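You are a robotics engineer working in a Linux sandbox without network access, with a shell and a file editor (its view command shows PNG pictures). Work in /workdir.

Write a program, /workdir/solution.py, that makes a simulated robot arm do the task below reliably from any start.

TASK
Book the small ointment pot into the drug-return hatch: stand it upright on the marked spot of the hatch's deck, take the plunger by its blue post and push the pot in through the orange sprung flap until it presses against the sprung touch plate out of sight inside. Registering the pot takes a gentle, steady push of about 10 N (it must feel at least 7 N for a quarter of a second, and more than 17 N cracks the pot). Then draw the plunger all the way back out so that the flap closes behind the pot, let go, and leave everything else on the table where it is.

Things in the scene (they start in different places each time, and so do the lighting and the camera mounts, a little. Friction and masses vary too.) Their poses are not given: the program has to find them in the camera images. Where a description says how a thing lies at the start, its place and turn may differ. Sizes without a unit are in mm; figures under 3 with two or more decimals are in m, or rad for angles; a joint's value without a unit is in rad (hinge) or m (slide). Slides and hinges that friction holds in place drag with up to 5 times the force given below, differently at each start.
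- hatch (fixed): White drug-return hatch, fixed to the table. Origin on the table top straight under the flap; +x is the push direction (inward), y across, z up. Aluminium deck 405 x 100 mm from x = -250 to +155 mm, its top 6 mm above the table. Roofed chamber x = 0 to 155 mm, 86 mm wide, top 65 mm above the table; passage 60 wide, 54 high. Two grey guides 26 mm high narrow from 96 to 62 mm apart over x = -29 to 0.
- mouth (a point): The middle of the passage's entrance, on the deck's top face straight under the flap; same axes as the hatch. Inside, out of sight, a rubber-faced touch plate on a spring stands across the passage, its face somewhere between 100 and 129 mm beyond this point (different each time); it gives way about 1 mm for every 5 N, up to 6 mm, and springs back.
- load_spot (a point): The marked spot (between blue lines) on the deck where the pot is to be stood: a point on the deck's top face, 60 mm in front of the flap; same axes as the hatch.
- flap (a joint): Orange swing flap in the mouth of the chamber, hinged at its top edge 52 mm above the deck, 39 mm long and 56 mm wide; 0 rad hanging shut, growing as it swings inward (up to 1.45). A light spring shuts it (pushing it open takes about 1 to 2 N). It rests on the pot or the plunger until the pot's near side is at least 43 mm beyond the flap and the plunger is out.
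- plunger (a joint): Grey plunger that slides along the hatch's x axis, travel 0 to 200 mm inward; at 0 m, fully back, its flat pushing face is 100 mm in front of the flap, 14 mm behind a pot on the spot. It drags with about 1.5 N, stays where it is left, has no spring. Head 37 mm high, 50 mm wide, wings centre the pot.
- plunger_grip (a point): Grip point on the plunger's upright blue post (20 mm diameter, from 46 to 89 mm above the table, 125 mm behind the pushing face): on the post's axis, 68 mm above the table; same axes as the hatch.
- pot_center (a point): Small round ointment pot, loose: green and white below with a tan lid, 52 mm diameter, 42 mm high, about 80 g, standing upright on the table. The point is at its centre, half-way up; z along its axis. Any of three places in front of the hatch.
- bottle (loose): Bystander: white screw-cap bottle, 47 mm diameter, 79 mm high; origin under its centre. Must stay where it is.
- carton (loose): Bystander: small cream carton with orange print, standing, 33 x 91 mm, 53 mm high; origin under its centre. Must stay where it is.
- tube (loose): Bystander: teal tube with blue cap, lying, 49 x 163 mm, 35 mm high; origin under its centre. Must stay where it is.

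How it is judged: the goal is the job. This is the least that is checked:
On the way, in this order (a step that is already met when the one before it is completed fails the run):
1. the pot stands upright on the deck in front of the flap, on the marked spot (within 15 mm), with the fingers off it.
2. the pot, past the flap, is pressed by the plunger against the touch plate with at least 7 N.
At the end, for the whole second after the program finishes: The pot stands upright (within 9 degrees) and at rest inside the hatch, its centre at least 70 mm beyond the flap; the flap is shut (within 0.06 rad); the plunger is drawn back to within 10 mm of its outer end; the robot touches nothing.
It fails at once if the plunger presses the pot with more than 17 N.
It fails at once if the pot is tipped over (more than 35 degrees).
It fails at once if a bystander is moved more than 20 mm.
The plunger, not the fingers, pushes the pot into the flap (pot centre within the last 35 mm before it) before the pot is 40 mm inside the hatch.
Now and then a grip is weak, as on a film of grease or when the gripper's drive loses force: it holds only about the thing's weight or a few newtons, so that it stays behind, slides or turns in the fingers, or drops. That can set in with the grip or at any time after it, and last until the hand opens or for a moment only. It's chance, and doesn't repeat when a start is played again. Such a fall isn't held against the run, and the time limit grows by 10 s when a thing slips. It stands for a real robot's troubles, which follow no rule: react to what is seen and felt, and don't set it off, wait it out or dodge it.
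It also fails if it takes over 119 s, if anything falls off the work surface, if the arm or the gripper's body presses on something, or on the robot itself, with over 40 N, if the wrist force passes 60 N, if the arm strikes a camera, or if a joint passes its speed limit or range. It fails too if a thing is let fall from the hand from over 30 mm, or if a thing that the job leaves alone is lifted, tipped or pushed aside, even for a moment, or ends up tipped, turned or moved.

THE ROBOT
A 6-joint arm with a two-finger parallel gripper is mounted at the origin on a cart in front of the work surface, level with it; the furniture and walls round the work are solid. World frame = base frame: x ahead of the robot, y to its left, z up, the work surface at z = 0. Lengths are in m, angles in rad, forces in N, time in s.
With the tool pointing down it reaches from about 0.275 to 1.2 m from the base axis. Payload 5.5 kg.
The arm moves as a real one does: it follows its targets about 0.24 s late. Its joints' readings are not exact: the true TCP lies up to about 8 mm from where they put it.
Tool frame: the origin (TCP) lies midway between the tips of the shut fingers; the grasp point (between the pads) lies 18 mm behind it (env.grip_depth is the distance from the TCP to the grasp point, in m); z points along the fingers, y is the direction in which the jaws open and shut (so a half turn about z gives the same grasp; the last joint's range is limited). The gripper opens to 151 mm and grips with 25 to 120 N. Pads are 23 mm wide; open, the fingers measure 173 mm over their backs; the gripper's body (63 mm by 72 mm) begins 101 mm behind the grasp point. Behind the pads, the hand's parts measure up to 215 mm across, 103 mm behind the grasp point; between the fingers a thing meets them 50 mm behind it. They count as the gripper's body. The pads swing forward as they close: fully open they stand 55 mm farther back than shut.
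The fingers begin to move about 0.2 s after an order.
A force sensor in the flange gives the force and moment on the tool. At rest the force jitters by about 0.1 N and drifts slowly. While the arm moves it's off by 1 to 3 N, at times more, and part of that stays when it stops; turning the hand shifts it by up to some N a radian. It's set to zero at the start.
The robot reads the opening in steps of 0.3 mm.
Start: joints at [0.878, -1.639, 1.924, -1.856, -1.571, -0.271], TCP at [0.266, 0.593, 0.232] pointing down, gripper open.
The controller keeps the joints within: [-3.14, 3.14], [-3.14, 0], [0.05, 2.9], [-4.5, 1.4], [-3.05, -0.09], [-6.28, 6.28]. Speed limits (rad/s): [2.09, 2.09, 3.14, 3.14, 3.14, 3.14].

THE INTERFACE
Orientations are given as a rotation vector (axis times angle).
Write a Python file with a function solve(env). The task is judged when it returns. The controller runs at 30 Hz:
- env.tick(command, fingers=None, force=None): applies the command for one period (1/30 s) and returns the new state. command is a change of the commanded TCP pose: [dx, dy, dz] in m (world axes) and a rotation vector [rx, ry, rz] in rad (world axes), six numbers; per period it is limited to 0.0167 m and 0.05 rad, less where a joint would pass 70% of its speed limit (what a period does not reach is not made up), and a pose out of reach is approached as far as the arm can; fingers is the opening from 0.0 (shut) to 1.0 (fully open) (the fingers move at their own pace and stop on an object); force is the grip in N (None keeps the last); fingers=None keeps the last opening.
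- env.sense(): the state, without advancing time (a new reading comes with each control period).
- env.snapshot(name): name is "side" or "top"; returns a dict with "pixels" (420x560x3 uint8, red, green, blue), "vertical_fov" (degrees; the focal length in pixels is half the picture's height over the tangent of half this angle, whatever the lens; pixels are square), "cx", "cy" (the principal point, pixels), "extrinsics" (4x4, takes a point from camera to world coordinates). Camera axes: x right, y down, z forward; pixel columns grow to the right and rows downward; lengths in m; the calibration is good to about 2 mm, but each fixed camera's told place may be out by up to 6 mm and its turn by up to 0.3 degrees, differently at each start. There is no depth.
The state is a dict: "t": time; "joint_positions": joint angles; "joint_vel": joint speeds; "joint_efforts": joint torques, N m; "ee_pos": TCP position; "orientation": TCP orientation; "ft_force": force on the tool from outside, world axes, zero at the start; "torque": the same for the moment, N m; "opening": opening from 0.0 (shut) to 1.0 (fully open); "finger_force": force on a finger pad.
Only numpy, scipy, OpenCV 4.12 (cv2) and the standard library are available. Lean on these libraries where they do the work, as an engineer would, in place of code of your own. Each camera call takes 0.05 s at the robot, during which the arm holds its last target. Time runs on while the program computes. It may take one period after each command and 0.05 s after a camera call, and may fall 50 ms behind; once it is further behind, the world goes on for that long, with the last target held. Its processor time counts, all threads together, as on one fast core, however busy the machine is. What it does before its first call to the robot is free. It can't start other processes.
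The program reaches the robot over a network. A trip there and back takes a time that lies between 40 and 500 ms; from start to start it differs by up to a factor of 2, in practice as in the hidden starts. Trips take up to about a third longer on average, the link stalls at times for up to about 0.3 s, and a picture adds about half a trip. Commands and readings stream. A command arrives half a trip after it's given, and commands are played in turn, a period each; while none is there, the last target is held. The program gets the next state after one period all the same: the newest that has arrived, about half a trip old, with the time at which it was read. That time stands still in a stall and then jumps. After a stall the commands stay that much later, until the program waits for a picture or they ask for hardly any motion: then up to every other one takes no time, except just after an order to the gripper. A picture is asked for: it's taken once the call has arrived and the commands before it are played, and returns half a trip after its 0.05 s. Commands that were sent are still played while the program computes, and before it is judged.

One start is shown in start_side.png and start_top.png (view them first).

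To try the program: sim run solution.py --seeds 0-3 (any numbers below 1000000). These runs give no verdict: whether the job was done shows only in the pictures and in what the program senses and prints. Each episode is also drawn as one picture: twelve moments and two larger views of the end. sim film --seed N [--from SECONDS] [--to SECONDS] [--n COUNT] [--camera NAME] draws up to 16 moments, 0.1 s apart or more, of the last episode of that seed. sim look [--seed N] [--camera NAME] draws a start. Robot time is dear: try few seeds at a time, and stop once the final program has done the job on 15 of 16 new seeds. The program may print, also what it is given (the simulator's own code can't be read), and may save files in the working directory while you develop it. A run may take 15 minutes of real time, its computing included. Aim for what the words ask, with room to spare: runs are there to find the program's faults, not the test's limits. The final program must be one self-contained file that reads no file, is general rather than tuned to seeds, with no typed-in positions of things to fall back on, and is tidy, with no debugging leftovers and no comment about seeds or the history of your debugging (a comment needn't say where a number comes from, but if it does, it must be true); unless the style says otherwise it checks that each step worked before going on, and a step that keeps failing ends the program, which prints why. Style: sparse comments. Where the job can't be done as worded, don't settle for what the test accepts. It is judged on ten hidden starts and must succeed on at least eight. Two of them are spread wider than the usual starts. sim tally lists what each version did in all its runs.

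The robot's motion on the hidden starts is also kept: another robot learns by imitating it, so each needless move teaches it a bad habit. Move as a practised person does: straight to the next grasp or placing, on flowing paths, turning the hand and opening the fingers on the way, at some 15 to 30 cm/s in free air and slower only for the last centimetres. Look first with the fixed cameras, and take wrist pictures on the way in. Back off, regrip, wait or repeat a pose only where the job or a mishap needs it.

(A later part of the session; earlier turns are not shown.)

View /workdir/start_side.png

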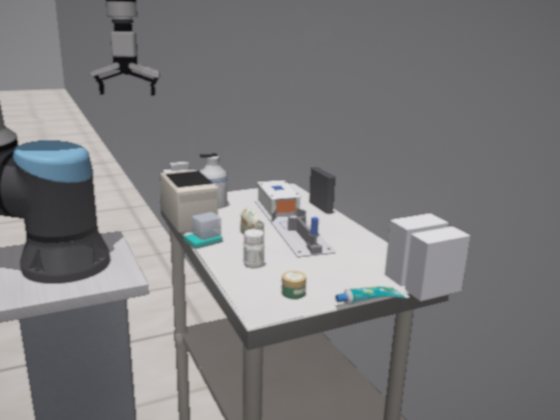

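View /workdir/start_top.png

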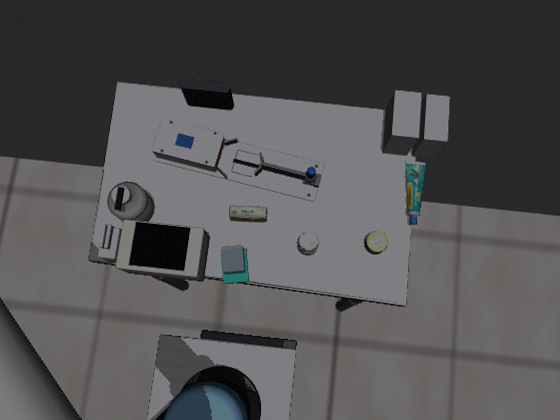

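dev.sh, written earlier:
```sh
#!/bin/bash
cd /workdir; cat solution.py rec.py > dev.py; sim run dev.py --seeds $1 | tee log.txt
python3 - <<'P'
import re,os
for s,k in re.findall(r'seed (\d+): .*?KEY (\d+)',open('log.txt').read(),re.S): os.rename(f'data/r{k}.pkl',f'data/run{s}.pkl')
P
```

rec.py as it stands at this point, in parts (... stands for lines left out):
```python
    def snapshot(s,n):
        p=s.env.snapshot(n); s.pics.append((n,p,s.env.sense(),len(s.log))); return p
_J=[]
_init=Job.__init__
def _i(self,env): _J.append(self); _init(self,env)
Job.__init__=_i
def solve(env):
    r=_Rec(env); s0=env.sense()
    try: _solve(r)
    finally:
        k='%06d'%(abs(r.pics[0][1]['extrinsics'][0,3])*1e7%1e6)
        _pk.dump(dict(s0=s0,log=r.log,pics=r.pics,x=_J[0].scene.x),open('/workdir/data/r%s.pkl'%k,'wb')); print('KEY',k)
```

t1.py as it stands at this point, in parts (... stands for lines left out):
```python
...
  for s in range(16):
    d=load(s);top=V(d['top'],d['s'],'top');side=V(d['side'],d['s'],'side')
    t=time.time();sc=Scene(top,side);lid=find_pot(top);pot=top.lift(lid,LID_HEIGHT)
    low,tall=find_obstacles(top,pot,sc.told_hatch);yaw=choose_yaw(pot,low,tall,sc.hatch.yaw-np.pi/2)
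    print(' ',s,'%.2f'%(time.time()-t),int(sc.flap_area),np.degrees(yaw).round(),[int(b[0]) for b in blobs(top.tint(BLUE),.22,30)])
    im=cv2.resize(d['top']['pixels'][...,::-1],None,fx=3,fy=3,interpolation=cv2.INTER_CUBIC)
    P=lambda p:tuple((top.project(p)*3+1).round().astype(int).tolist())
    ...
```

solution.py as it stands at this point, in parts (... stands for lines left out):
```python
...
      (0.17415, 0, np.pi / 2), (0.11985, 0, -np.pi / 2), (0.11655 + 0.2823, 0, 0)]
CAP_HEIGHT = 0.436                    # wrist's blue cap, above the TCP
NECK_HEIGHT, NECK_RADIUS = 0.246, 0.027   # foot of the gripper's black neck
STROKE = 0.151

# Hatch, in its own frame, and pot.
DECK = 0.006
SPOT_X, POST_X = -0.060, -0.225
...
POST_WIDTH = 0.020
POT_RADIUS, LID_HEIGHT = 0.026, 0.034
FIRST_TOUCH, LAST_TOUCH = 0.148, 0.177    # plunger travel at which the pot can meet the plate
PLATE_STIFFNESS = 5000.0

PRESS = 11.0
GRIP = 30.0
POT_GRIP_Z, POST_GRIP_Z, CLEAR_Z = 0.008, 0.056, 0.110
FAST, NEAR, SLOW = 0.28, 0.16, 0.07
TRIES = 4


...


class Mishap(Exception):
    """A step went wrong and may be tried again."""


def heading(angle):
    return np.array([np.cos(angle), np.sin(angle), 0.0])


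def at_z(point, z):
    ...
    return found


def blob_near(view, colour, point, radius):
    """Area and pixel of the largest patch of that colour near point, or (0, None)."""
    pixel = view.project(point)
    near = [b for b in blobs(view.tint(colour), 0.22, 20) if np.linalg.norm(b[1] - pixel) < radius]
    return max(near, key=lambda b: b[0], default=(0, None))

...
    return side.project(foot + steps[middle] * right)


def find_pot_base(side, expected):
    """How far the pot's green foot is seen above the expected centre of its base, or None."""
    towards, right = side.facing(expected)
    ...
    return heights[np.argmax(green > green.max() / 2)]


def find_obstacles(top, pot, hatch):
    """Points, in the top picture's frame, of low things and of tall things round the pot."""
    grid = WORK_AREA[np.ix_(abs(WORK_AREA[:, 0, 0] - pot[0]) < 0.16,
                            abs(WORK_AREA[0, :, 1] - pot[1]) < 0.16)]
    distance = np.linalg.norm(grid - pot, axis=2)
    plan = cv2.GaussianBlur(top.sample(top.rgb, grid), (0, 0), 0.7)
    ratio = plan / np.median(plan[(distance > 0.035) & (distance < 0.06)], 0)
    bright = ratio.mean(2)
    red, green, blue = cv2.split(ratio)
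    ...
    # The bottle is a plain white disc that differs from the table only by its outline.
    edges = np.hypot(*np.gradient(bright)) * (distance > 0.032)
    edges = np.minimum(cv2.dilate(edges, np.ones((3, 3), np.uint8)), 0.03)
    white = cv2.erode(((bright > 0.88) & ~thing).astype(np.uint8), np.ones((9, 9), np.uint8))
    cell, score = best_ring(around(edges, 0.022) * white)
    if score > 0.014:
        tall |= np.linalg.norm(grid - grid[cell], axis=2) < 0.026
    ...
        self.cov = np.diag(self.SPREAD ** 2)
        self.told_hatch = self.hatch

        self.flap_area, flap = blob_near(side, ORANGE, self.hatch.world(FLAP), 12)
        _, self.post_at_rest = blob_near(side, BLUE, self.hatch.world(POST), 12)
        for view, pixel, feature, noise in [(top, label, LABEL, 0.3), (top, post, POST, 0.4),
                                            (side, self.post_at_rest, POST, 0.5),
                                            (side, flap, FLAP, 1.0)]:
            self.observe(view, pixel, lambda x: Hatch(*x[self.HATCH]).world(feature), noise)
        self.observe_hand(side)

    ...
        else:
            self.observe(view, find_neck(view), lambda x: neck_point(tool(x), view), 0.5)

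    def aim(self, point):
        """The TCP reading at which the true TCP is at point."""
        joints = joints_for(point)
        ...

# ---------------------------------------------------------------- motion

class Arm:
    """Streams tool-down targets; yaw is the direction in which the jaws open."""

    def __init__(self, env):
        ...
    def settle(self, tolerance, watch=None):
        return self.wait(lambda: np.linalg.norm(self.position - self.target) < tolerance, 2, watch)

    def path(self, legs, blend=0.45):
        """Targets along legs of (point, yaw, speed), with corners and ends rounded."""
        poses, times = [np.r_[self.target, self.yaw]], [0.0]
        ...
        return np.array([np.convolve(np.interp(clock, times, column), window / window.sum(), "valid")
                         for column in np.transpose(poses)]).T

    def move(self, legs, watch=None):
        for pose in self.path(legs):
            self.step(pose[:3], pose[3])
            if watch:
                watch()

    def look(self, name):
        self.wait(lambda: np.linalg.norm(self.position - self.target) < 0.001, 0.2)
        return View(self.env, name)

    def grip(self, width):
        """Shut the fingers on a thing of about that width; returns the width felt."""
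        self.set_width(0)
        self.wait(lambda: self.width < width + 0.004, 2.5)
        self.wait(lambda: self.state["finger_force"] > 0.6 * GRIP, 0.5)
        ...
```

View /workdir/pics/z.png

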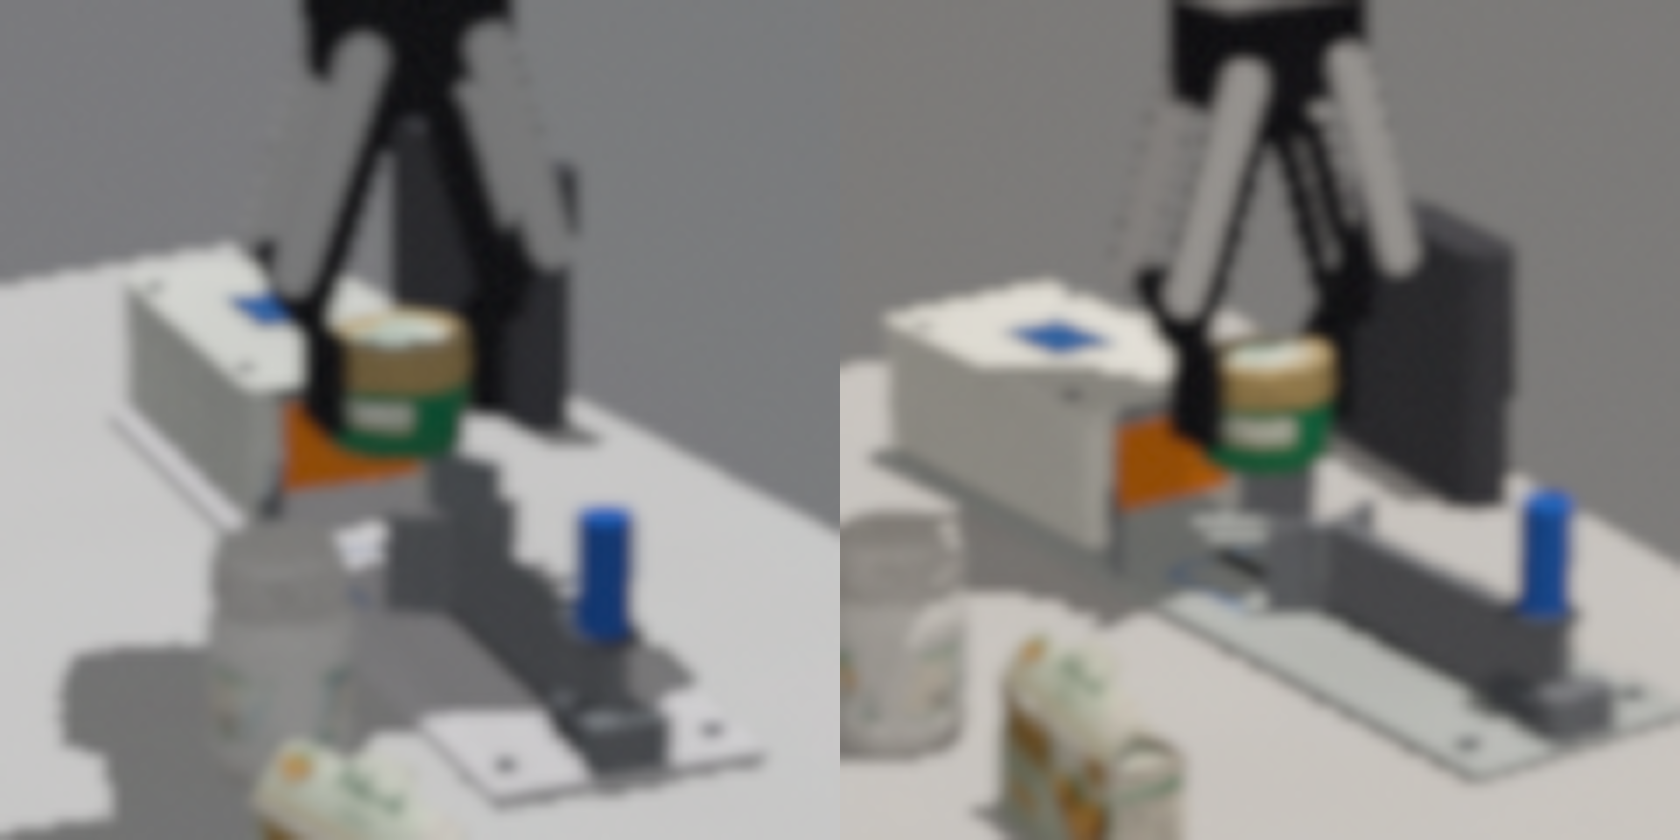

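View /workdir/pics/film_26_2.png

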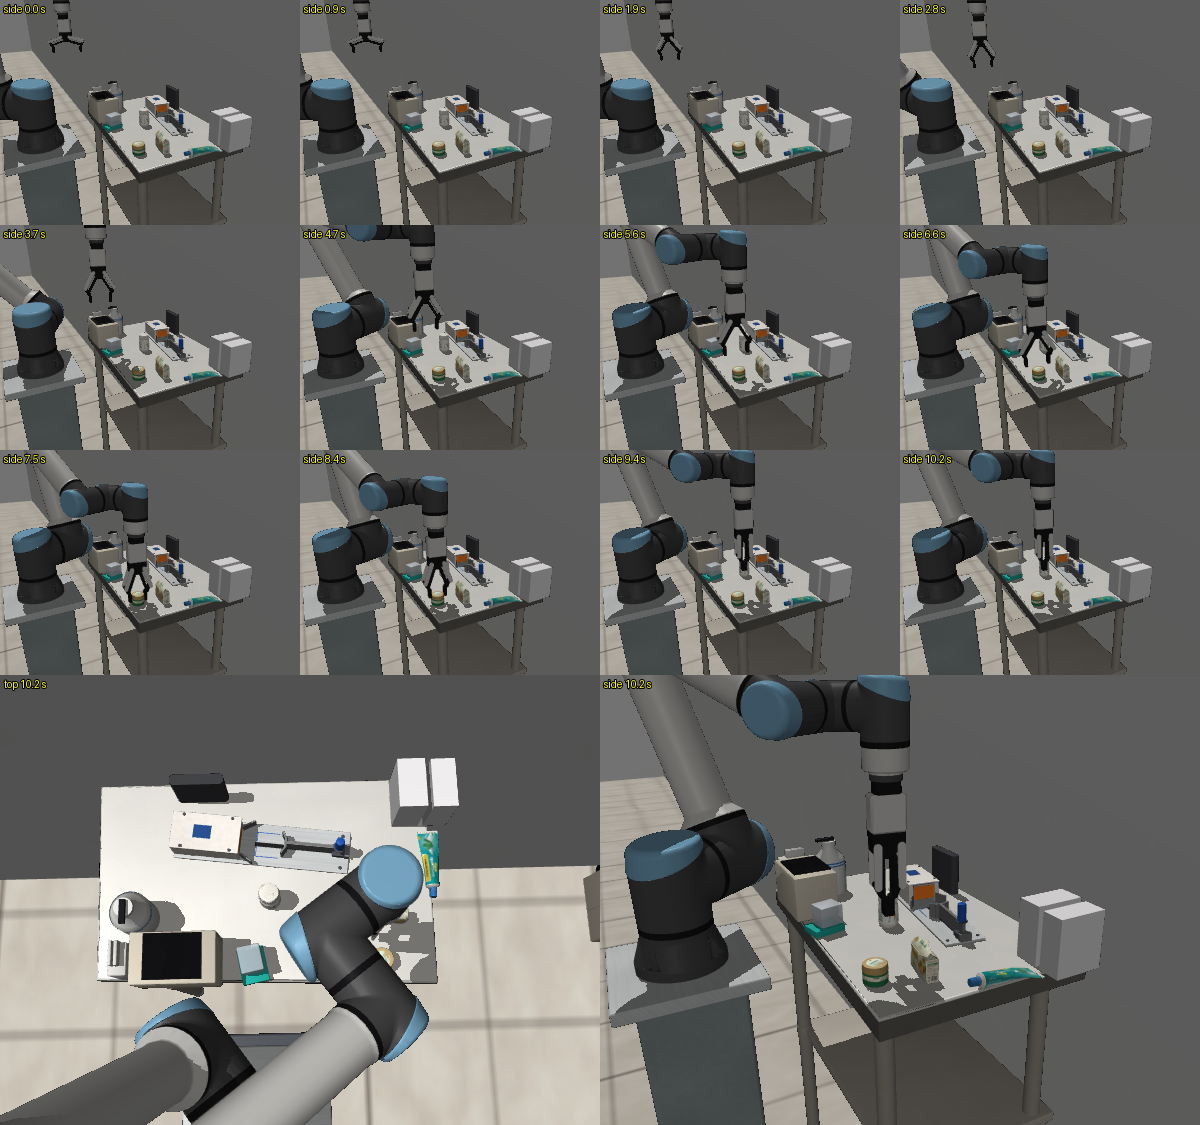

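```bash
cd /workdir; python3 - <<'E'
s=open('solution.py').read()
def rep(a,b):
    global s
    assert s.count(a)==1,(a,s.count(a)); s=s.replace(a,b)
rep('''PLATE_STIFFNESS = 5000.0

PRESS = 11.0
GRIP = 30.0
POT_GRIP_Z, POST_GRIP_Z, CLEAR_Z = 0.008, 0.056, 0.110
FAST, NEAR, SLOW = 0.28, 0.16, 0.07
''','''PLATE_STIFFNESS = 4200.0                  # N/m, in series with its rubber and the fingers

PRESS, GRIP = 10.5, 30.0
POT_GRIP_Z, POST_GRIP_Z, CLEAR_Z = 0.008, 0.056, 0.112
POT_OPENING, POST_OPENING = 0.080, 0.048
FAST, NEAR, SLOW = 0.28, 0.18, 0.08
''')
rep("STROKE = 0.151\n","STROKE = 0.151\nARM_STIFFNESS = 11000.0\n")
rep('''    """A step went wrong and may be tried again."""
''','''    """A step went wrong and may be tried again."""


class Slip(Mishap):
    """The grip gave way, and the thing is still where the fingers took or had it."""
''')
a=s.index("def find_pot_base"); b=s.index("def find_obstacles")
s=s[:a]+'''def find_pot_sag(side, expected):
    """How far below the expected centre of its base the pot's green foot is seen, or None."""
    towards, right = side.facing(expected)
    drops = np.arange(-0.016, 0.040, 0.0005)
    band = np.linspace(-0.006, 0.012, 9)[:, None, None] * right
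    front = expected + POT_RADIUS * towards + band - drops[:, None] * UP
    tint = side.sample(side.tint(GREEN), front).mean(0)
    if tint.max() < 0.12:
        return None
    lowest = np.flatnonzero(tint > tint.max() / 2)[-1]
    green = side.sample(side.rgb @ np.float32(GREEN), front).mean(0)
    fall = -np.gradient(np.maximum(green, -green.max()))
    return drops[np.argmax(fall * (abs(drops - drops[lowest]) < 0.004))]


'''+s[b:]
rep('''def find_obstacles(top, pot, hatch):
    """Points, in the top picture's frame, of low things and of tall things round the pot."""''',
'''def find_obstacles(top, hatch, pot, pot_in_picture):
    """Points of low things and of tall things round pot, all by the told calibration."""''')
rep("    distance = np.linalg.norm(grid - pot, axis=2)\n","    distance = np.linalg.norm(grid - pot_in_picture, axis=2)\n")
rep("ratio = plan / np.median(plan[(distance > 0.035) & (distance < 0.06)], 0)","ratio = plan / np.median(plan[np.linalg.norm(grid - pot, axis=2) < 0.07], 0)")
rep('''    white = cv2.erode(((bright > 0.88) & ~thing).astype(np.uint8), np.ones((9, 9), np.uint8))
''','''    white = (bright > 0.88) & ~thing & ((abs(y) > 0.05) | (x < -0.25))
    white = cv2.erode(white.astype(np.uint8), np.ones((9, 9), np.uint8))
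''')
rep('''        self.flap_area, flap = blob_near(side, ORANGE, self.hatch.world(FLAP), 12)
        _, self.post_at_rest = blob_near(side, BLUE, self.hatch.world(POST), 12)
        for view, pixel, feature, noise in [(top, label, LABEL, 0.3), (top, post, POST, 0.4),
                                            (side, self.post_at_rest, POST, 0.5),
                                            (side, flap, FLAP, 1.0)]:
''','''        _, side_post = blob_near(side, BLUE, self.hatch.world(POST))
        for view, pixel, feature, noise in [(top, label, LABEL, 0.3), (top, post, POST, 0.4),
                                            (side, side_post, POST, 0.5)]:
''')
rep("def blob_near(view, colour, point, radius):","def blob_near(view, colour, point):")
rep("- pixel) < radius]","- pixel) < 12]")
rep('''    def aim(self, point):''','''    def plunger_travel(self, side):
        travels = np.arange(-0.010, 0.200, 0.001)
        track = side.project(self.as_told(side, self.hatch.world(POST + travels[:, None] * [1, 0, 0])))
        misses = [np.linalg.norm(track - pixel, axis=1) for _, pixel in blobs(side.tint(BLUE), 0.22, 40)]
        miss = min(misses, key=np.min, default=np.array([np.inf]))
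        if miss.min() > 3:
            raise Failure("the plunger's post is not in the side picture")
        return travels[miss.argmin()]

    def aim(self, point):''')
a=s.index("    def grip(self, width)")
s=s[:a]+'''    def grip_is_weak(self):
        return self.state["finger_force"] < GRIP / 2

    def grip(self, width):
        """Shut the fingers on a thing of about that width; returns the width felt."""
        self.set_width(0)
        self.wait(lambda: self.width < width + 0.003, 2.5)
        self.wait(lambda: not self.grip_is_weak(), 0.4)
        if abs(self.width - width) > 0.006:
            raise Mishap(f"the fingers shut to {self.width * 1000:.0f} mm, not {width * 1000:.0f} mm")
        if self.grip_is_weak():
            raise Slip("the grip is weak")
        return self.width

    def release(self, width):
        enough = min(self.width + 0.006, width - 0.002)
        self.set_width(width)
        if not self.wait(lambda: self.width > enough, 2.5):
            raise Failure("the fingers don't open")

    def bump_guard(self):
        rest = self.force()

        def watch():
            if np.linalg.norm(self.force() - rest) > 15:
                self.step(self.target + 0.015 * UP)
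                raise Mishap("the hand met something")
        return watch


# ---------------------------------------------------------------- the job

def attempt(name, step, recover):
    for tries_left in reversed(range(TRIES)):
        try:
            return step()
        except Mishap as mishap:
            print(f"{name}: {mishap}")
            if not tries_left:
                raise Failure(f"{name} failed {TRIES} times") from None
            recover(mishap)


class PotLoader:
    """Takes the pot from the table and stands it on the spot."""

    def __init__(self, arm, scene, top):
        self.arm, self.scene = arm, scene
        self.home = arm.target
        self.first_top, self.first_lid = top, find_pot(top)
        if self.first_lid is None:
            raise Failure("no upright pot is in the top picture")
        self.across = nearest_yaw(scene.hatch.yaw + np.pi / 2, arm.yaw)
        self.plan_grasp(self.first_lid)

    def plan_grasp(self, lid):
        top, hatch = self.first_top, self.scene.told_hatch
        seen = top.lift(lid, LID_HEIGHT)
        x, y, _ = hatch.local(seen)
        self.lid, self.cap_seen = lid, False
        self.base = DECK if -0.25 < x < 0 and abs(y) < 0.05 else 0.0
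        obstacles = find_obstacles(top, hatch, seen, top.lift(self.first_lid, LID_HEIGHT))
        self.yaw = choose_yaw(seen, *obstacles, self.across)

    def pot(self):
        return at_z(self.scene.locate(self.first_top, self.lid, self.base + LID_HEIGHT), self.base)

    def over_pot(self, gap):
        return self.scene.aim(self.pot() + (POT_GRIP_Z + gap) * UP)

    def over_spot(self, gap):
        return self.scene.aim(self.scene.hatch.world([SPOT_X, 0, DECK + POT_GRIP_Z + gap]))

    def load(self):
        if np.linalg.norm(self.scene.hatch.local(self.pot())[:2] - [SPOT_X, 0]) < 0.007:
            return
        self.pick()
        self.carry()
        self.set_down()

    def pick(self):
        arm, yaw = self.arm, self.yaw
        arm.set_width(POT_OPENING)
        legs = []
        way = at_z(self.over_pot(0) - arm.target, 0)
        if np.linalg.norm(way) > 0.004:
            hover = at_z(self.over_pot(0), CLEAR_Z - 0.01)
            level = np.clip(1 - 1.2 * (arm.target[2] - hover[2]) / np.linalg.norm(way), 0, 1)
            legs = [(arm.target + level * way, arm.yaw + level * (yaw - arm.yaw), FAST), (hover, yaw, FAST)]
        if not self.cap_seen:
            arm.move(legs)
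            self.scene.observe_hand(arm.look("top"))
            legs, self.cap_seen = [], True
        legs += [(self.over_pot(gap), yaw, NEAR) for gap in (0.060, 0.015)
                 if self.over_pot(gap)[2] < arm.target[2]]
        arm.move(legs + [(self.over_pot(0), yaw, SLOW)], arm.bump_guard())
        self.held = arm.grip(2 * POT_RADIUS)

    def check_held(self):
        if self.arm.width < self.held - 0.006:
            raise Mishap("the pot slipped out of the fingers")

    def carry(self):
        arm, start = self.arm, self.arm.target

        def watch():
            # Low over the table the pot can only have stayed where it stood.
            if arm.grip_is_weak() and np.linalg.norm(arm.target - start) < 0.022:
                raise Slip("the grip is weak")
            if arm.width < self.held - 0.006 and np.linalg.norm(arm.position - start) < 0.058:
                raise Slip("the pot stayed behind")
            self.check_held()

        arm.move([(at_z(start, CLEAR_Z), arm.yaw, NEAR), (at_z(self.over_spot(0), CLEAR_Z), self.across, FAST),
                  (self.over_spot(0.050), self.across, NEAR)], watch)

    def set_down(self):
        arm, scene = self.arm, self.scene
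        side = arm.look("side")
        self.check_held()
        scene.observe_hand(side)
        tcp = tool_pose(side.joints + scene.x[scene.JOINTS])[:3, 3]
        sag = find_pot_sag(side, scene.as_told(side, tcp - POT_GRIP_Z * UP))
        print("sag", sag)
        gap = 0.030 if sag is None else max(0.0035, sag + 0.003)

        rest = arm.force(1)[2]
        arm.move([(self.over_spot(gap + 0.012), self.across, NEAR), (self.over_spot(gap), self.across, SLOW)],
                 self.check_held)
        floor = self.over_spot(-0.008)[2]
        for _ in range(round(25 / DT)):
            lead = arm.position[2] - arm.target[2]
            if arm.force(2)[2] - rest > (3 if lead < 0.003 else 10):
                arm.step(arm.target + np.clip(lead, 0, 0.004) * UP)
                return arm.release(0.066)
            if arm.position[2] < floor:
                break
            arm.step(arm.target - np.clip(0.0014 - lead, 0, 0.006 * DT) * UP)
            self.check_held()
        raise Mishap("the pot did not meet the deck")

    def recover(self, mishap):
        arm = self.arm
        lost_at = arm.position
        arm.release(POT_OPENING)
        if isinstance(mishap, Slip):
            return
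        # The arm hides the table from the top camera: swing it aside to find the pot again.
        bearing = max(np.arctan2(p[1], p[0]) for p in (lost_at, self.pot())) + 0.65
        rise = [(at_z(arm.target, max(arm.target[2], CLEAR_Z)), arm.yaw, NEAR),
                (at_z(arm.target + 0.04 * heading(bearing + 1), self.home[2]), arm.yaw, FAST)]
        for vantage in (at_z(0.55 * heading(bearing), self.home[2]), self.home):
            arm.move(rise + [(vantage, arm.yaw, FAST)])
            lid, rise = find_pot(arm.look("top")), []
            if lid is not None:
                return self.plan_grasp(lid)
        raise Failure("the pot is no longer seen standing upright")


class Plunger:
    """Works the plunger, jaws along the slide so that the pads bear the push squarely."""

    def __init__(self, arm, scene, flap_area):
        self.arm, self.scene, self.flap_area = arm, scene, flap_area
        self.hatch = scene.hatch
        self.yaw = nearest_yaw(self.hatch.yaw, arm.yaw - np.pi / 2)
        self.travel = 0.003                 # of the target; ahead of the post, which can't give backwards
        self.give = np.zeros(3)             # sideways and upward yielding to the slide
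        self.at_post = False
        self.pushed = self.registered = False

    def point(self, travel, z=POST_GRIP_Z):
        return self.scene.aim(self.hatch.world([POST_X + travel, 0, z])) + self.give

    def work(self):
        arm = self.arm
        if not self.at_post:
            self.reach()
        self.rest = arm.force(2)
        self.held = arm.grip(POST_WIDTH)
        if not self.pushed:
            self.push()
        self.draw_back()
        arm.release(POST_OPENING)
        arm.move([(at_z(arm.target, CLEAR_Z + 0.015), self.yaw, NEAR)])
        side = arm.look("side")
        if self.scene.plunger_travel(side) > 0.007:
            raise Mishap("the plunger is not back")
        if not self.registered:
            raise Failure("the pot did not reach the touch plate")
        if blob_near(side, ORANGE, self.hatch.world(FLAP))[0] < 0.6 * self.flap_area:
            raise Failure("the flap is not seen shut")

    def reach(self):
        arm, yaw = self.arm, self.yaw

        def narrow_once_clear():
            if arm.target[2] > 0.085:
                arm.set_width(POST_OPENING)

        arm.move([(at_z(arm.target, CLEAR_Z), arm.yaw, NEAR), (self.point(self.travel, CLEAR_Z), yaw, FAST),
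                  (self.point(self.travel, 0.070), yaw, NEAR), (self.point(self.travel), yaw, SLOW)],
                 narrow_once_clear)
        arm.settle(0.004)
        self.at_post = True

    def load(self):
        """The force on the hand since it took the post, in the hatch's axes."""
        return self.hatch.axes @ (self.arm.force(2) - self.rest)

    def reached(self):
        return self.travel + (self.arm.position - self.arm.target) @ self.hatch.axis

    def step(self, travel):
        arm = self.arm
        strain = self.load() * [0, 1, 1]
        self.give += (strain - np.clip(strain, -2, 2)) @ self.hatch.axes * 4e-5 * DT
        self.travel = travel
        arm.step(self.point(travel))
        if arm.width < self.held - 0.004:
            raise Mishap("the post slipped out of the fingers")
        if arm.grip_is_weak() or arm.width > self.held + 0.002:
            raise Slip("the grip is weak")

    def glide(self, travel, speed):
        """Slide to travel, yielding the loads felt on the way."""
        for point in smooth([[self.travel], [travel]], [0, abs(travel - self.travel) / speed + DT], 0.6):
            self.step(point[0])
            yield self.load()[0]

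    def push(self):
        arm, trace = self.arm, []
        for load in self.glide(max(self.travel, FIRST_TOUCH - 0.008), SLOW):
            trace.append((self.reached(), -load))
            if -load > 19:
                print("the pot is jammed")
                self.pushed = True
                return

        # Readings come late, so the target never leads the last of them by more than gives PRESS.
        nudge, pressed_since = 0.0, None
        for _ in range(round(35 / DT)):
            reached, load = self.reached(), -self.load()[0]
            trace.append((reached, load))
            earlier = [f for s, f in trace if reached - 0.009 < s < reached - 0.004]
            drag = np.median(earlier or [f for _, f in trace[-30:]])
            press = load - drag if reached > FIRST_TOUCH - 0.010 else 0.0
            if press < PRESS - 1.5:
                pressed_since = None
                nudge += 0.0002 * DT * (press > 5)
            elif pressed_since is None:
                pressed_since = arm.state["t"]
            elif arm.state["t"] - pressed_since > 0.3:
                self.registered = True
                print(f"pressed with {press:.1f} N over a drag of {drag:.1f} N, {reached * 1000:.0f} mm in")
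                break
            if reached > LAST_TOUCH + 0.012:
                break
            limit = reached + (PRESS - press) / PLATE_STIFFNESS + (drag + PRESS) / ARM_STIFFNESS + nudge
            slowest = -0.002 if press > PRESS + 2 else 0.0
            self.step(self.travel + np.clip((limit - self.travel) / DT, slowest, 0.012) * DT)
        self.pushed = True

    def draw_back(self):
        loads = list(self.glide(0.004, 1.4 * SLOW))
        drag = max(np.median(loads[len(loads) // 2:]), 0)
        for _ in range(round(10 / DT)):
            reached = self.reached()
            if reached < 0.012 and self.load()[0] > drag + 5:
                print("stop at", reached)
                return self.arm.step(self.point(max(self.travel, reached - drag / ARM_STIFFNESS)))
            limit = reached - (drag + 16) / ARM_STIFFNESS
            self.step(self.travel - np.clip(self.travel - limit, 0, 0.008 * DT))
        raise Mishap("the plunger's end stop is not felt")

    def recover(self, mishap):
        arm = self.arm
        arm.release(min(max(arm.width + 0.012, POST_OPENING), STROKE))
        if not isinstance(mishap, Slip):
            arm.move([(at_z(arm.target, CLEAR_Z + 0.015), self.yaw, NEAR)])
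            self.travel = self.scene.plunger_travel(arm.look("side"))
            self.at_post = False
        # Shutting fingers shift the post: never against the plate or the end stop.
        self.travel = max(self.travel - 0.009 * (self.travel > FIRST_TOUCH - 0.008), 0.003)
        if self.at_post:
            arm.move([(self.point(self.travel), self.yaw, SLOW)])
            arm.settle(0.002)


def solve(env):
    arm = Arm(env)
    try:
        top, side = View(env, "top"), View(env, "side")
        scene = Scene(top, side)
        flap_area, _ = blob_near(side, ORANGE, scene.hatch.world(FLAP))
        loader = PotLoader(arm, scene, top)
        attempt("loading the pot", loader.load, loader.recover)
        plunger = Plunger(arm, scene, flap_area)
        attempt("working the plunger", plunger.work, plunger.recover)
        print("the pot is booked in, the plunger is back and the flap is shut")
    except Failure as failure:
        print(f"stopped: {failure}")
'''
a=s.index("    def path(self"); b=s.index("    def look(self")
s=s[:a]+'''    def move(self, legs, watch=None):
        """Run through legs of (point, yaw, speed) without stopping."""
        poses, times = [np.r_[self.target, self.yaw]], [0.0]
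        for point, yaw, speed in legs:
            change = np.r_[point, yaw] - poses[-1]
            times.append(times[-1] + max(np.linalg.norm(change[:3]) / speed, abs(change[3]) / 1.35, DT))
            poses.append(poses[-1] + change)
        for pose in smooth(poses, times, 0.45):
            self.step(pose[:3], pose[3])
            if watch:
                watch()

'''+s[b:]
rep('''class Arm:
''','''def smooth(poses, times, blend):
    """One pose a period along the timed poses, with corners and ends rounded over blend seconds."""
    window = np.hanning(round(blend / DT) + 2)[1:-1]
    clock = np.arange(2 - len(window), times[-1] / DT + len(window)) * DT
    return np.transpose([np.convolve(np.interp(clock, times, column), window / window.sum(), "valid")
                         for column in np.transpose(poses)])


class Arm:
''')
open('solution.py','w').write(s)
r=open('rec.py').read()
r=r.replace("_init=Job.__init__","_init=Scene.__init__").replace("def _i(self,env): _J.append(self); _init(self,env)","def _i(self,*a): _J.append(self); _init(self,*a)").replace("Job.__init__=_i","Scene.__init__=_i").replace("_J[0].scene.x","_J[0].x")
open('rec.py','w').write(r)
E
sed -i 's/find_obstacles(top,pot,sc.told_hatch)/find_obstacles(top,sc.told_hatch,pot,pot)/; s/int(sc.flap_area),//' t1.py; python3 t1.py | cut -c1-150; cp pics/z.png pics/obst.png; ./dev.sh 0-3
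```

```text
[[-0.65 -0.76  0.    0.5 ]
 [-0.76  0.65 -0.   -0.2 ]
 [-0.   -0.   -1.    0.1 ]
 [ 0.    0.    0.    1.  ]]
   top [-0.  0.]   top [0.14 0.02]   side [-2.53  2.38]   side [ 2.27 -0.75]  0 0.15 -34.0 [192, 396, 89, 70, 310]
   top [-0. -0.]   top [-0.31  0.05]   side [4.81 2.21]   side [1.04 0.03]  1 0.10 8.0 [91, 275, 201, 100, 64, 299]
   top [ 0. -0.]   top [0.29 0.03]   side [-2.46 -1.13]   side [ 1.08 -0.69]  2 0.08 -7.0 [182, 371, 84, 61, 301]
   top [0. 0.]   top [-0.2   0.01]   side [-0.5  0.7]   side [2.9  3.36]  3 0.07 2.0 [88, 183, 405, 40, 66, 317]
   top [-0.  0.]   top [-0.53 -0.03]   side [1.77 0.95]   side [-0.6  -0.39]  4 0.08 -7.0 [392, 202, 86, 65, 338, 320]
   top [0. 0.]   top [-0.44 -0.01]   side [-1.32 -1.13]   side [-0.19 -0.59]  5 0.07 -4.0 [272, 187, 80, 96, 63, 331]
   top [0. 0.]   top [0.49 0.04]   side [-1.39 -0.98]   side [2.68 0.57]  6 0.08 -1.0 [421, 199, 54, 60, 325]
   top [ 0. -0.]   top [0.36 0.02]   side [-2.54 -1.08]   side [0.23 1.74]  7 0.09 -5.0 [207, 412, 86, 71, 330]
   top [-0. -0.]   top [ 0.16 -0.03]   side [1.68 0.94]   side [1.98 1.65]  8 0.07 -50.0 [83, 346, 188, 65, 330]
   top [0. 0.]   top [-0.12  0.  ]   side [-5.26  0.39]   side [ 0.94 -0.5 ]  9 0.08 5.0 [88, 192, 375, 65, 317]
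   top [-0. -0.]   top [-0.03  0.  ]   side [-1.65 -1.26]   side [0.88 0.11]  10 0.08 -6.0 [364, 81, 196, 62, 309]
   top [-0.  0.]   top [-0.3  -0.05]   side [ 2.17 -2.57]   side [-1.21  0.82]  11 0.11 -23.0 [398, 192, 91, 67, 327]
   top [ 0. -0.]   top [-0.24 -0.03]   side [-2.77  1.13]   side [-0.8   0.41]  12 0.08 -1.0 [393, 190, 81, 59, 321]
   top [0. 0.]   top [0.54 0.02]   side [-1.91  1.36]   side [ 1.74 -1.02]  13 0.11 -4.0 [201, 85, 414, 65, 328]
   top [0. 0.]   top [ 0.03 -0.  ]   side [0.71 1.1 ]   side [-1.13  1.03]  14 0.08 6.0 [94, 42, 193, 46, 395, 64, 328]
   top [-0. -0.]   top [0.51 0.09]   side [-1.03  2.6 ]   side [ 1.89 -0.25]  15 0.07 -7.0 [205, 409, 62, 59, 331]
   top [ 0. -0.]   top [0.29 0.03]   side [-2.46 -1.13]   side [ 1.08 -0.69]
   top [-1.74  1.11]   side [-0.96 -0.1 ]pot100 [0.91 0.49 0.06]
   top [-0.45  0.08]   side [-0.18 -0.5 ]pot45 [0.89 0.5  0.  ]
   top [ 0.57 -1.37]   side [-0.27 -0.37]spot [ 0.21  1.77 -0.58]
   top [ 0.63 -0.31]   side [-0.03  0.54]post [ 0.8   1.65 -0.31]
   top [ 0.49 -0.95]   side [-0.05  0.62]shut [ 0.84  1.6  -0.06]
[ 0.56  0.15  0.76  0.41 -0.58 -0.76 -0.42  1.09  0.47  0.71  0.21  0.02 -1.12 -0.18  0.11  0.11 -0.12  0.  ]
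   top [0. 0.]   top [-0.2   0.01]   side [-0.5  0.7]   side [2.9  3.36]
   top [-1.15  1.36]   side [-1.55 -1.37]pot100 [ 2.09 -0.32  2.1 ]
   top [-0.15  0.35]   side [-0.29 -0.56]pot45 [ 2.19 -0.48  1.94]
   top [-0.35 -0.7 ]   side [0.1  0.08]spot [1.59 2.41 2.2 ]
   top [ 0.11 -1.03]   side [-0.21  0.12]post [2.   2.06 2.25]
   top [ 0.66 -0.87]   side [0.26 0.09]shut [1.87 2.3  2.39]
[ 0.11 -0.27  0.49 -0.27 -0.1  -0.5  -0.07  1.66  0.31 -1.7  -0.   -0.91 -1.61  0.8   0.68  0.23 -0.4   0.  ]
   top [-0.  0.]   top [-0.53 -0.03]   side [1.77 0.95]   side [-0.6  -0.39]
   top [0.69 4.59]   side [-0.38  0.38]pot100 [1.05 0.18 0.43]
   top [0.08 0.44]   side [-0.   -0.12]pot45 [1.03 0.2  0.31]
   top [ 1.21 -0.45]   side [0.55 0.1 ]spot [0.93 1.4  0.06]
   top [0.27 0.28]   side [0.53 0.82]post [1.33 1.09 0.67]
   top [0.35 0.22]   side [0.09 0.35]shut [1.31 1.11 0.88]
[-1.52  0.35 -0.94  0.23  0.78 -0.54 -0.45 -0.25 -0.48  0.41  1.09 -0.09 -1.14 -0.11  0.67 -0.13 -0.06  0.  ]
seed 0: ran (34.58 s, 0.07 s of it while the program computed)
  peaks (forces smoothed over 0.04 s; joint_speed as a share of its limit): {'wrist_N': 18.6, 'joint_speed': 0.36}
  printed:
    sag -0.00449999999999999
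    pressed with 10.3 N over a drag of 5.6 N, 181 mm in
    stop at 0.0036544672806844113
    the pot is booked in, the plunger is back and the flap is shut
    KEY 029881
seed 1: ran (34.39 s, 0.07 s of it while the program computed)
  peaks (forces smoothed over 0.04 s; joint_speed as a share of its limit): {'wrist_N': 18.98, 'joint_speed': 0.36}
  printed:
    sag -0.0014999999999999875
    pressed with 10.3 N over a drag of 6.1 N, 163 mm in
    stop at 0.0013304544642246748
    the pot is booked in, the plunger is back and the flap is shut
    KEY 027643
seed 2: ran (35.17 s, 0.11 s of it while the program computed)
  peaks (forces smoothed over 0.04 s; joint_speed as a share of its limit): {'wrist_N': 18.45, 'joint_speed': 0.46}
  printed:
    sag -0.00399999999999999
    pressed with 11.1 N over a drag of 4.8 N, 173 mm in
    stop at 0.0018699910681287285
    the pot is booked in, the plunger is back and the flap is shut
    KEY 890362
seed 3: ran (30.56 s, 0.06 s of it while the program computed)
  peaks (forces smoothed over 0.04 s; joint_speed as a share of its limit): {'wrist_N': 19.76, 'joint_speed': 0.47}
  printed:
    sag 1.3877787807814457e-17
    pressed with 10.1 N over a drag of 7.9 N, 160 mm in
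    stop at 0.004029435238524757
    the pot is booked in, the plunger is back and the flap is shut
    KEY 042865
seed 0 drawn, picture: /workdir/pics/film_30_0.png
seed 1 drawn, picture: /workdir/pics/film_30_1.png
seed 2 drawn, picture: /workdir/pics/film_30_2.png
seed 3 drawn, picture: /workdir/pics/film_30_3.png
4 run
```

View /workdir/pics/film_30_0.png

```bash
cd /workdir; cat > pl.py <<'E'
import sys,pickle,numpy as np,cv2
rows=[]
for sd in sys.argv[1:]:
    d=pickle.load(open(f'data/run{sd}.pkl','rb'))
    x,y,a=d['x'][18:21];A=np.array([[np.cos(a),np.sin(a),0],[-np.sin(a),np.cos(a),0],[0,0,1]])
    t=np.array([s['t'] for _,_,s in d['log']]);P=np.array([s['ee_pos'] for _,_,s in d['log']]);F=np.array([A@s['ft_force'] for _,_,s in d['log']])
    W=np.array([s['opening']*151 for _,_,s in d['log']]);G=np.array([s['finger_force'] for _,_,s in d['log']])
    k=np.r_[True,np.diff(t)>0];t,P,F,W,G=t[k],P[k],F[k],W[k],G[k]
    V=np.r_[0,np.linalg.norm(np.diff(P,axis=0),axis=1)/np.diff(t)]
    im=np.full((440,1900,3),255,np.uint8);sx=1880/max(40,t[-1])
    for f in range(-20,21,5): cv2.line(im,(0,150-f*6),(1900,150-f*6),(220,)*3);cv2.putText(im,str(f),(0,150-f*6),0,.4,(0,0,0))
    for s in range(0,int(t[-1])+2,2): cv2.line(im,(int(s*sx),0),(int(s*sx),440),(230,)*3);cv2.putText(im,str(s),(int(s*sx),435),0,.4,(0,0,0))
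    def L(v,c): cv2.polylines(im,[np.c_[t*sx,v].astype(np.int32)],False,c,1,cv2.LINE_AA)
    for i,c in enumerate(((0,0,255),(0,160,0),(255,0,0))): L(150-F[:,i]*6,c)
    L(420-V*400,(0,0,0));L(420-W,(200,0,200));L(420-G,(0,150,200));L(420-P[:,2]*600,(200,150,0))
    cv2.putText(im,sd,(40,20),0,.7,(0,0,0));rows.append(im)
cv2.imwrite('pics/z.png',np.vstack(rows))
E
python3 pl.py 0 1 2 3
```

View /workdir/pics/z.png

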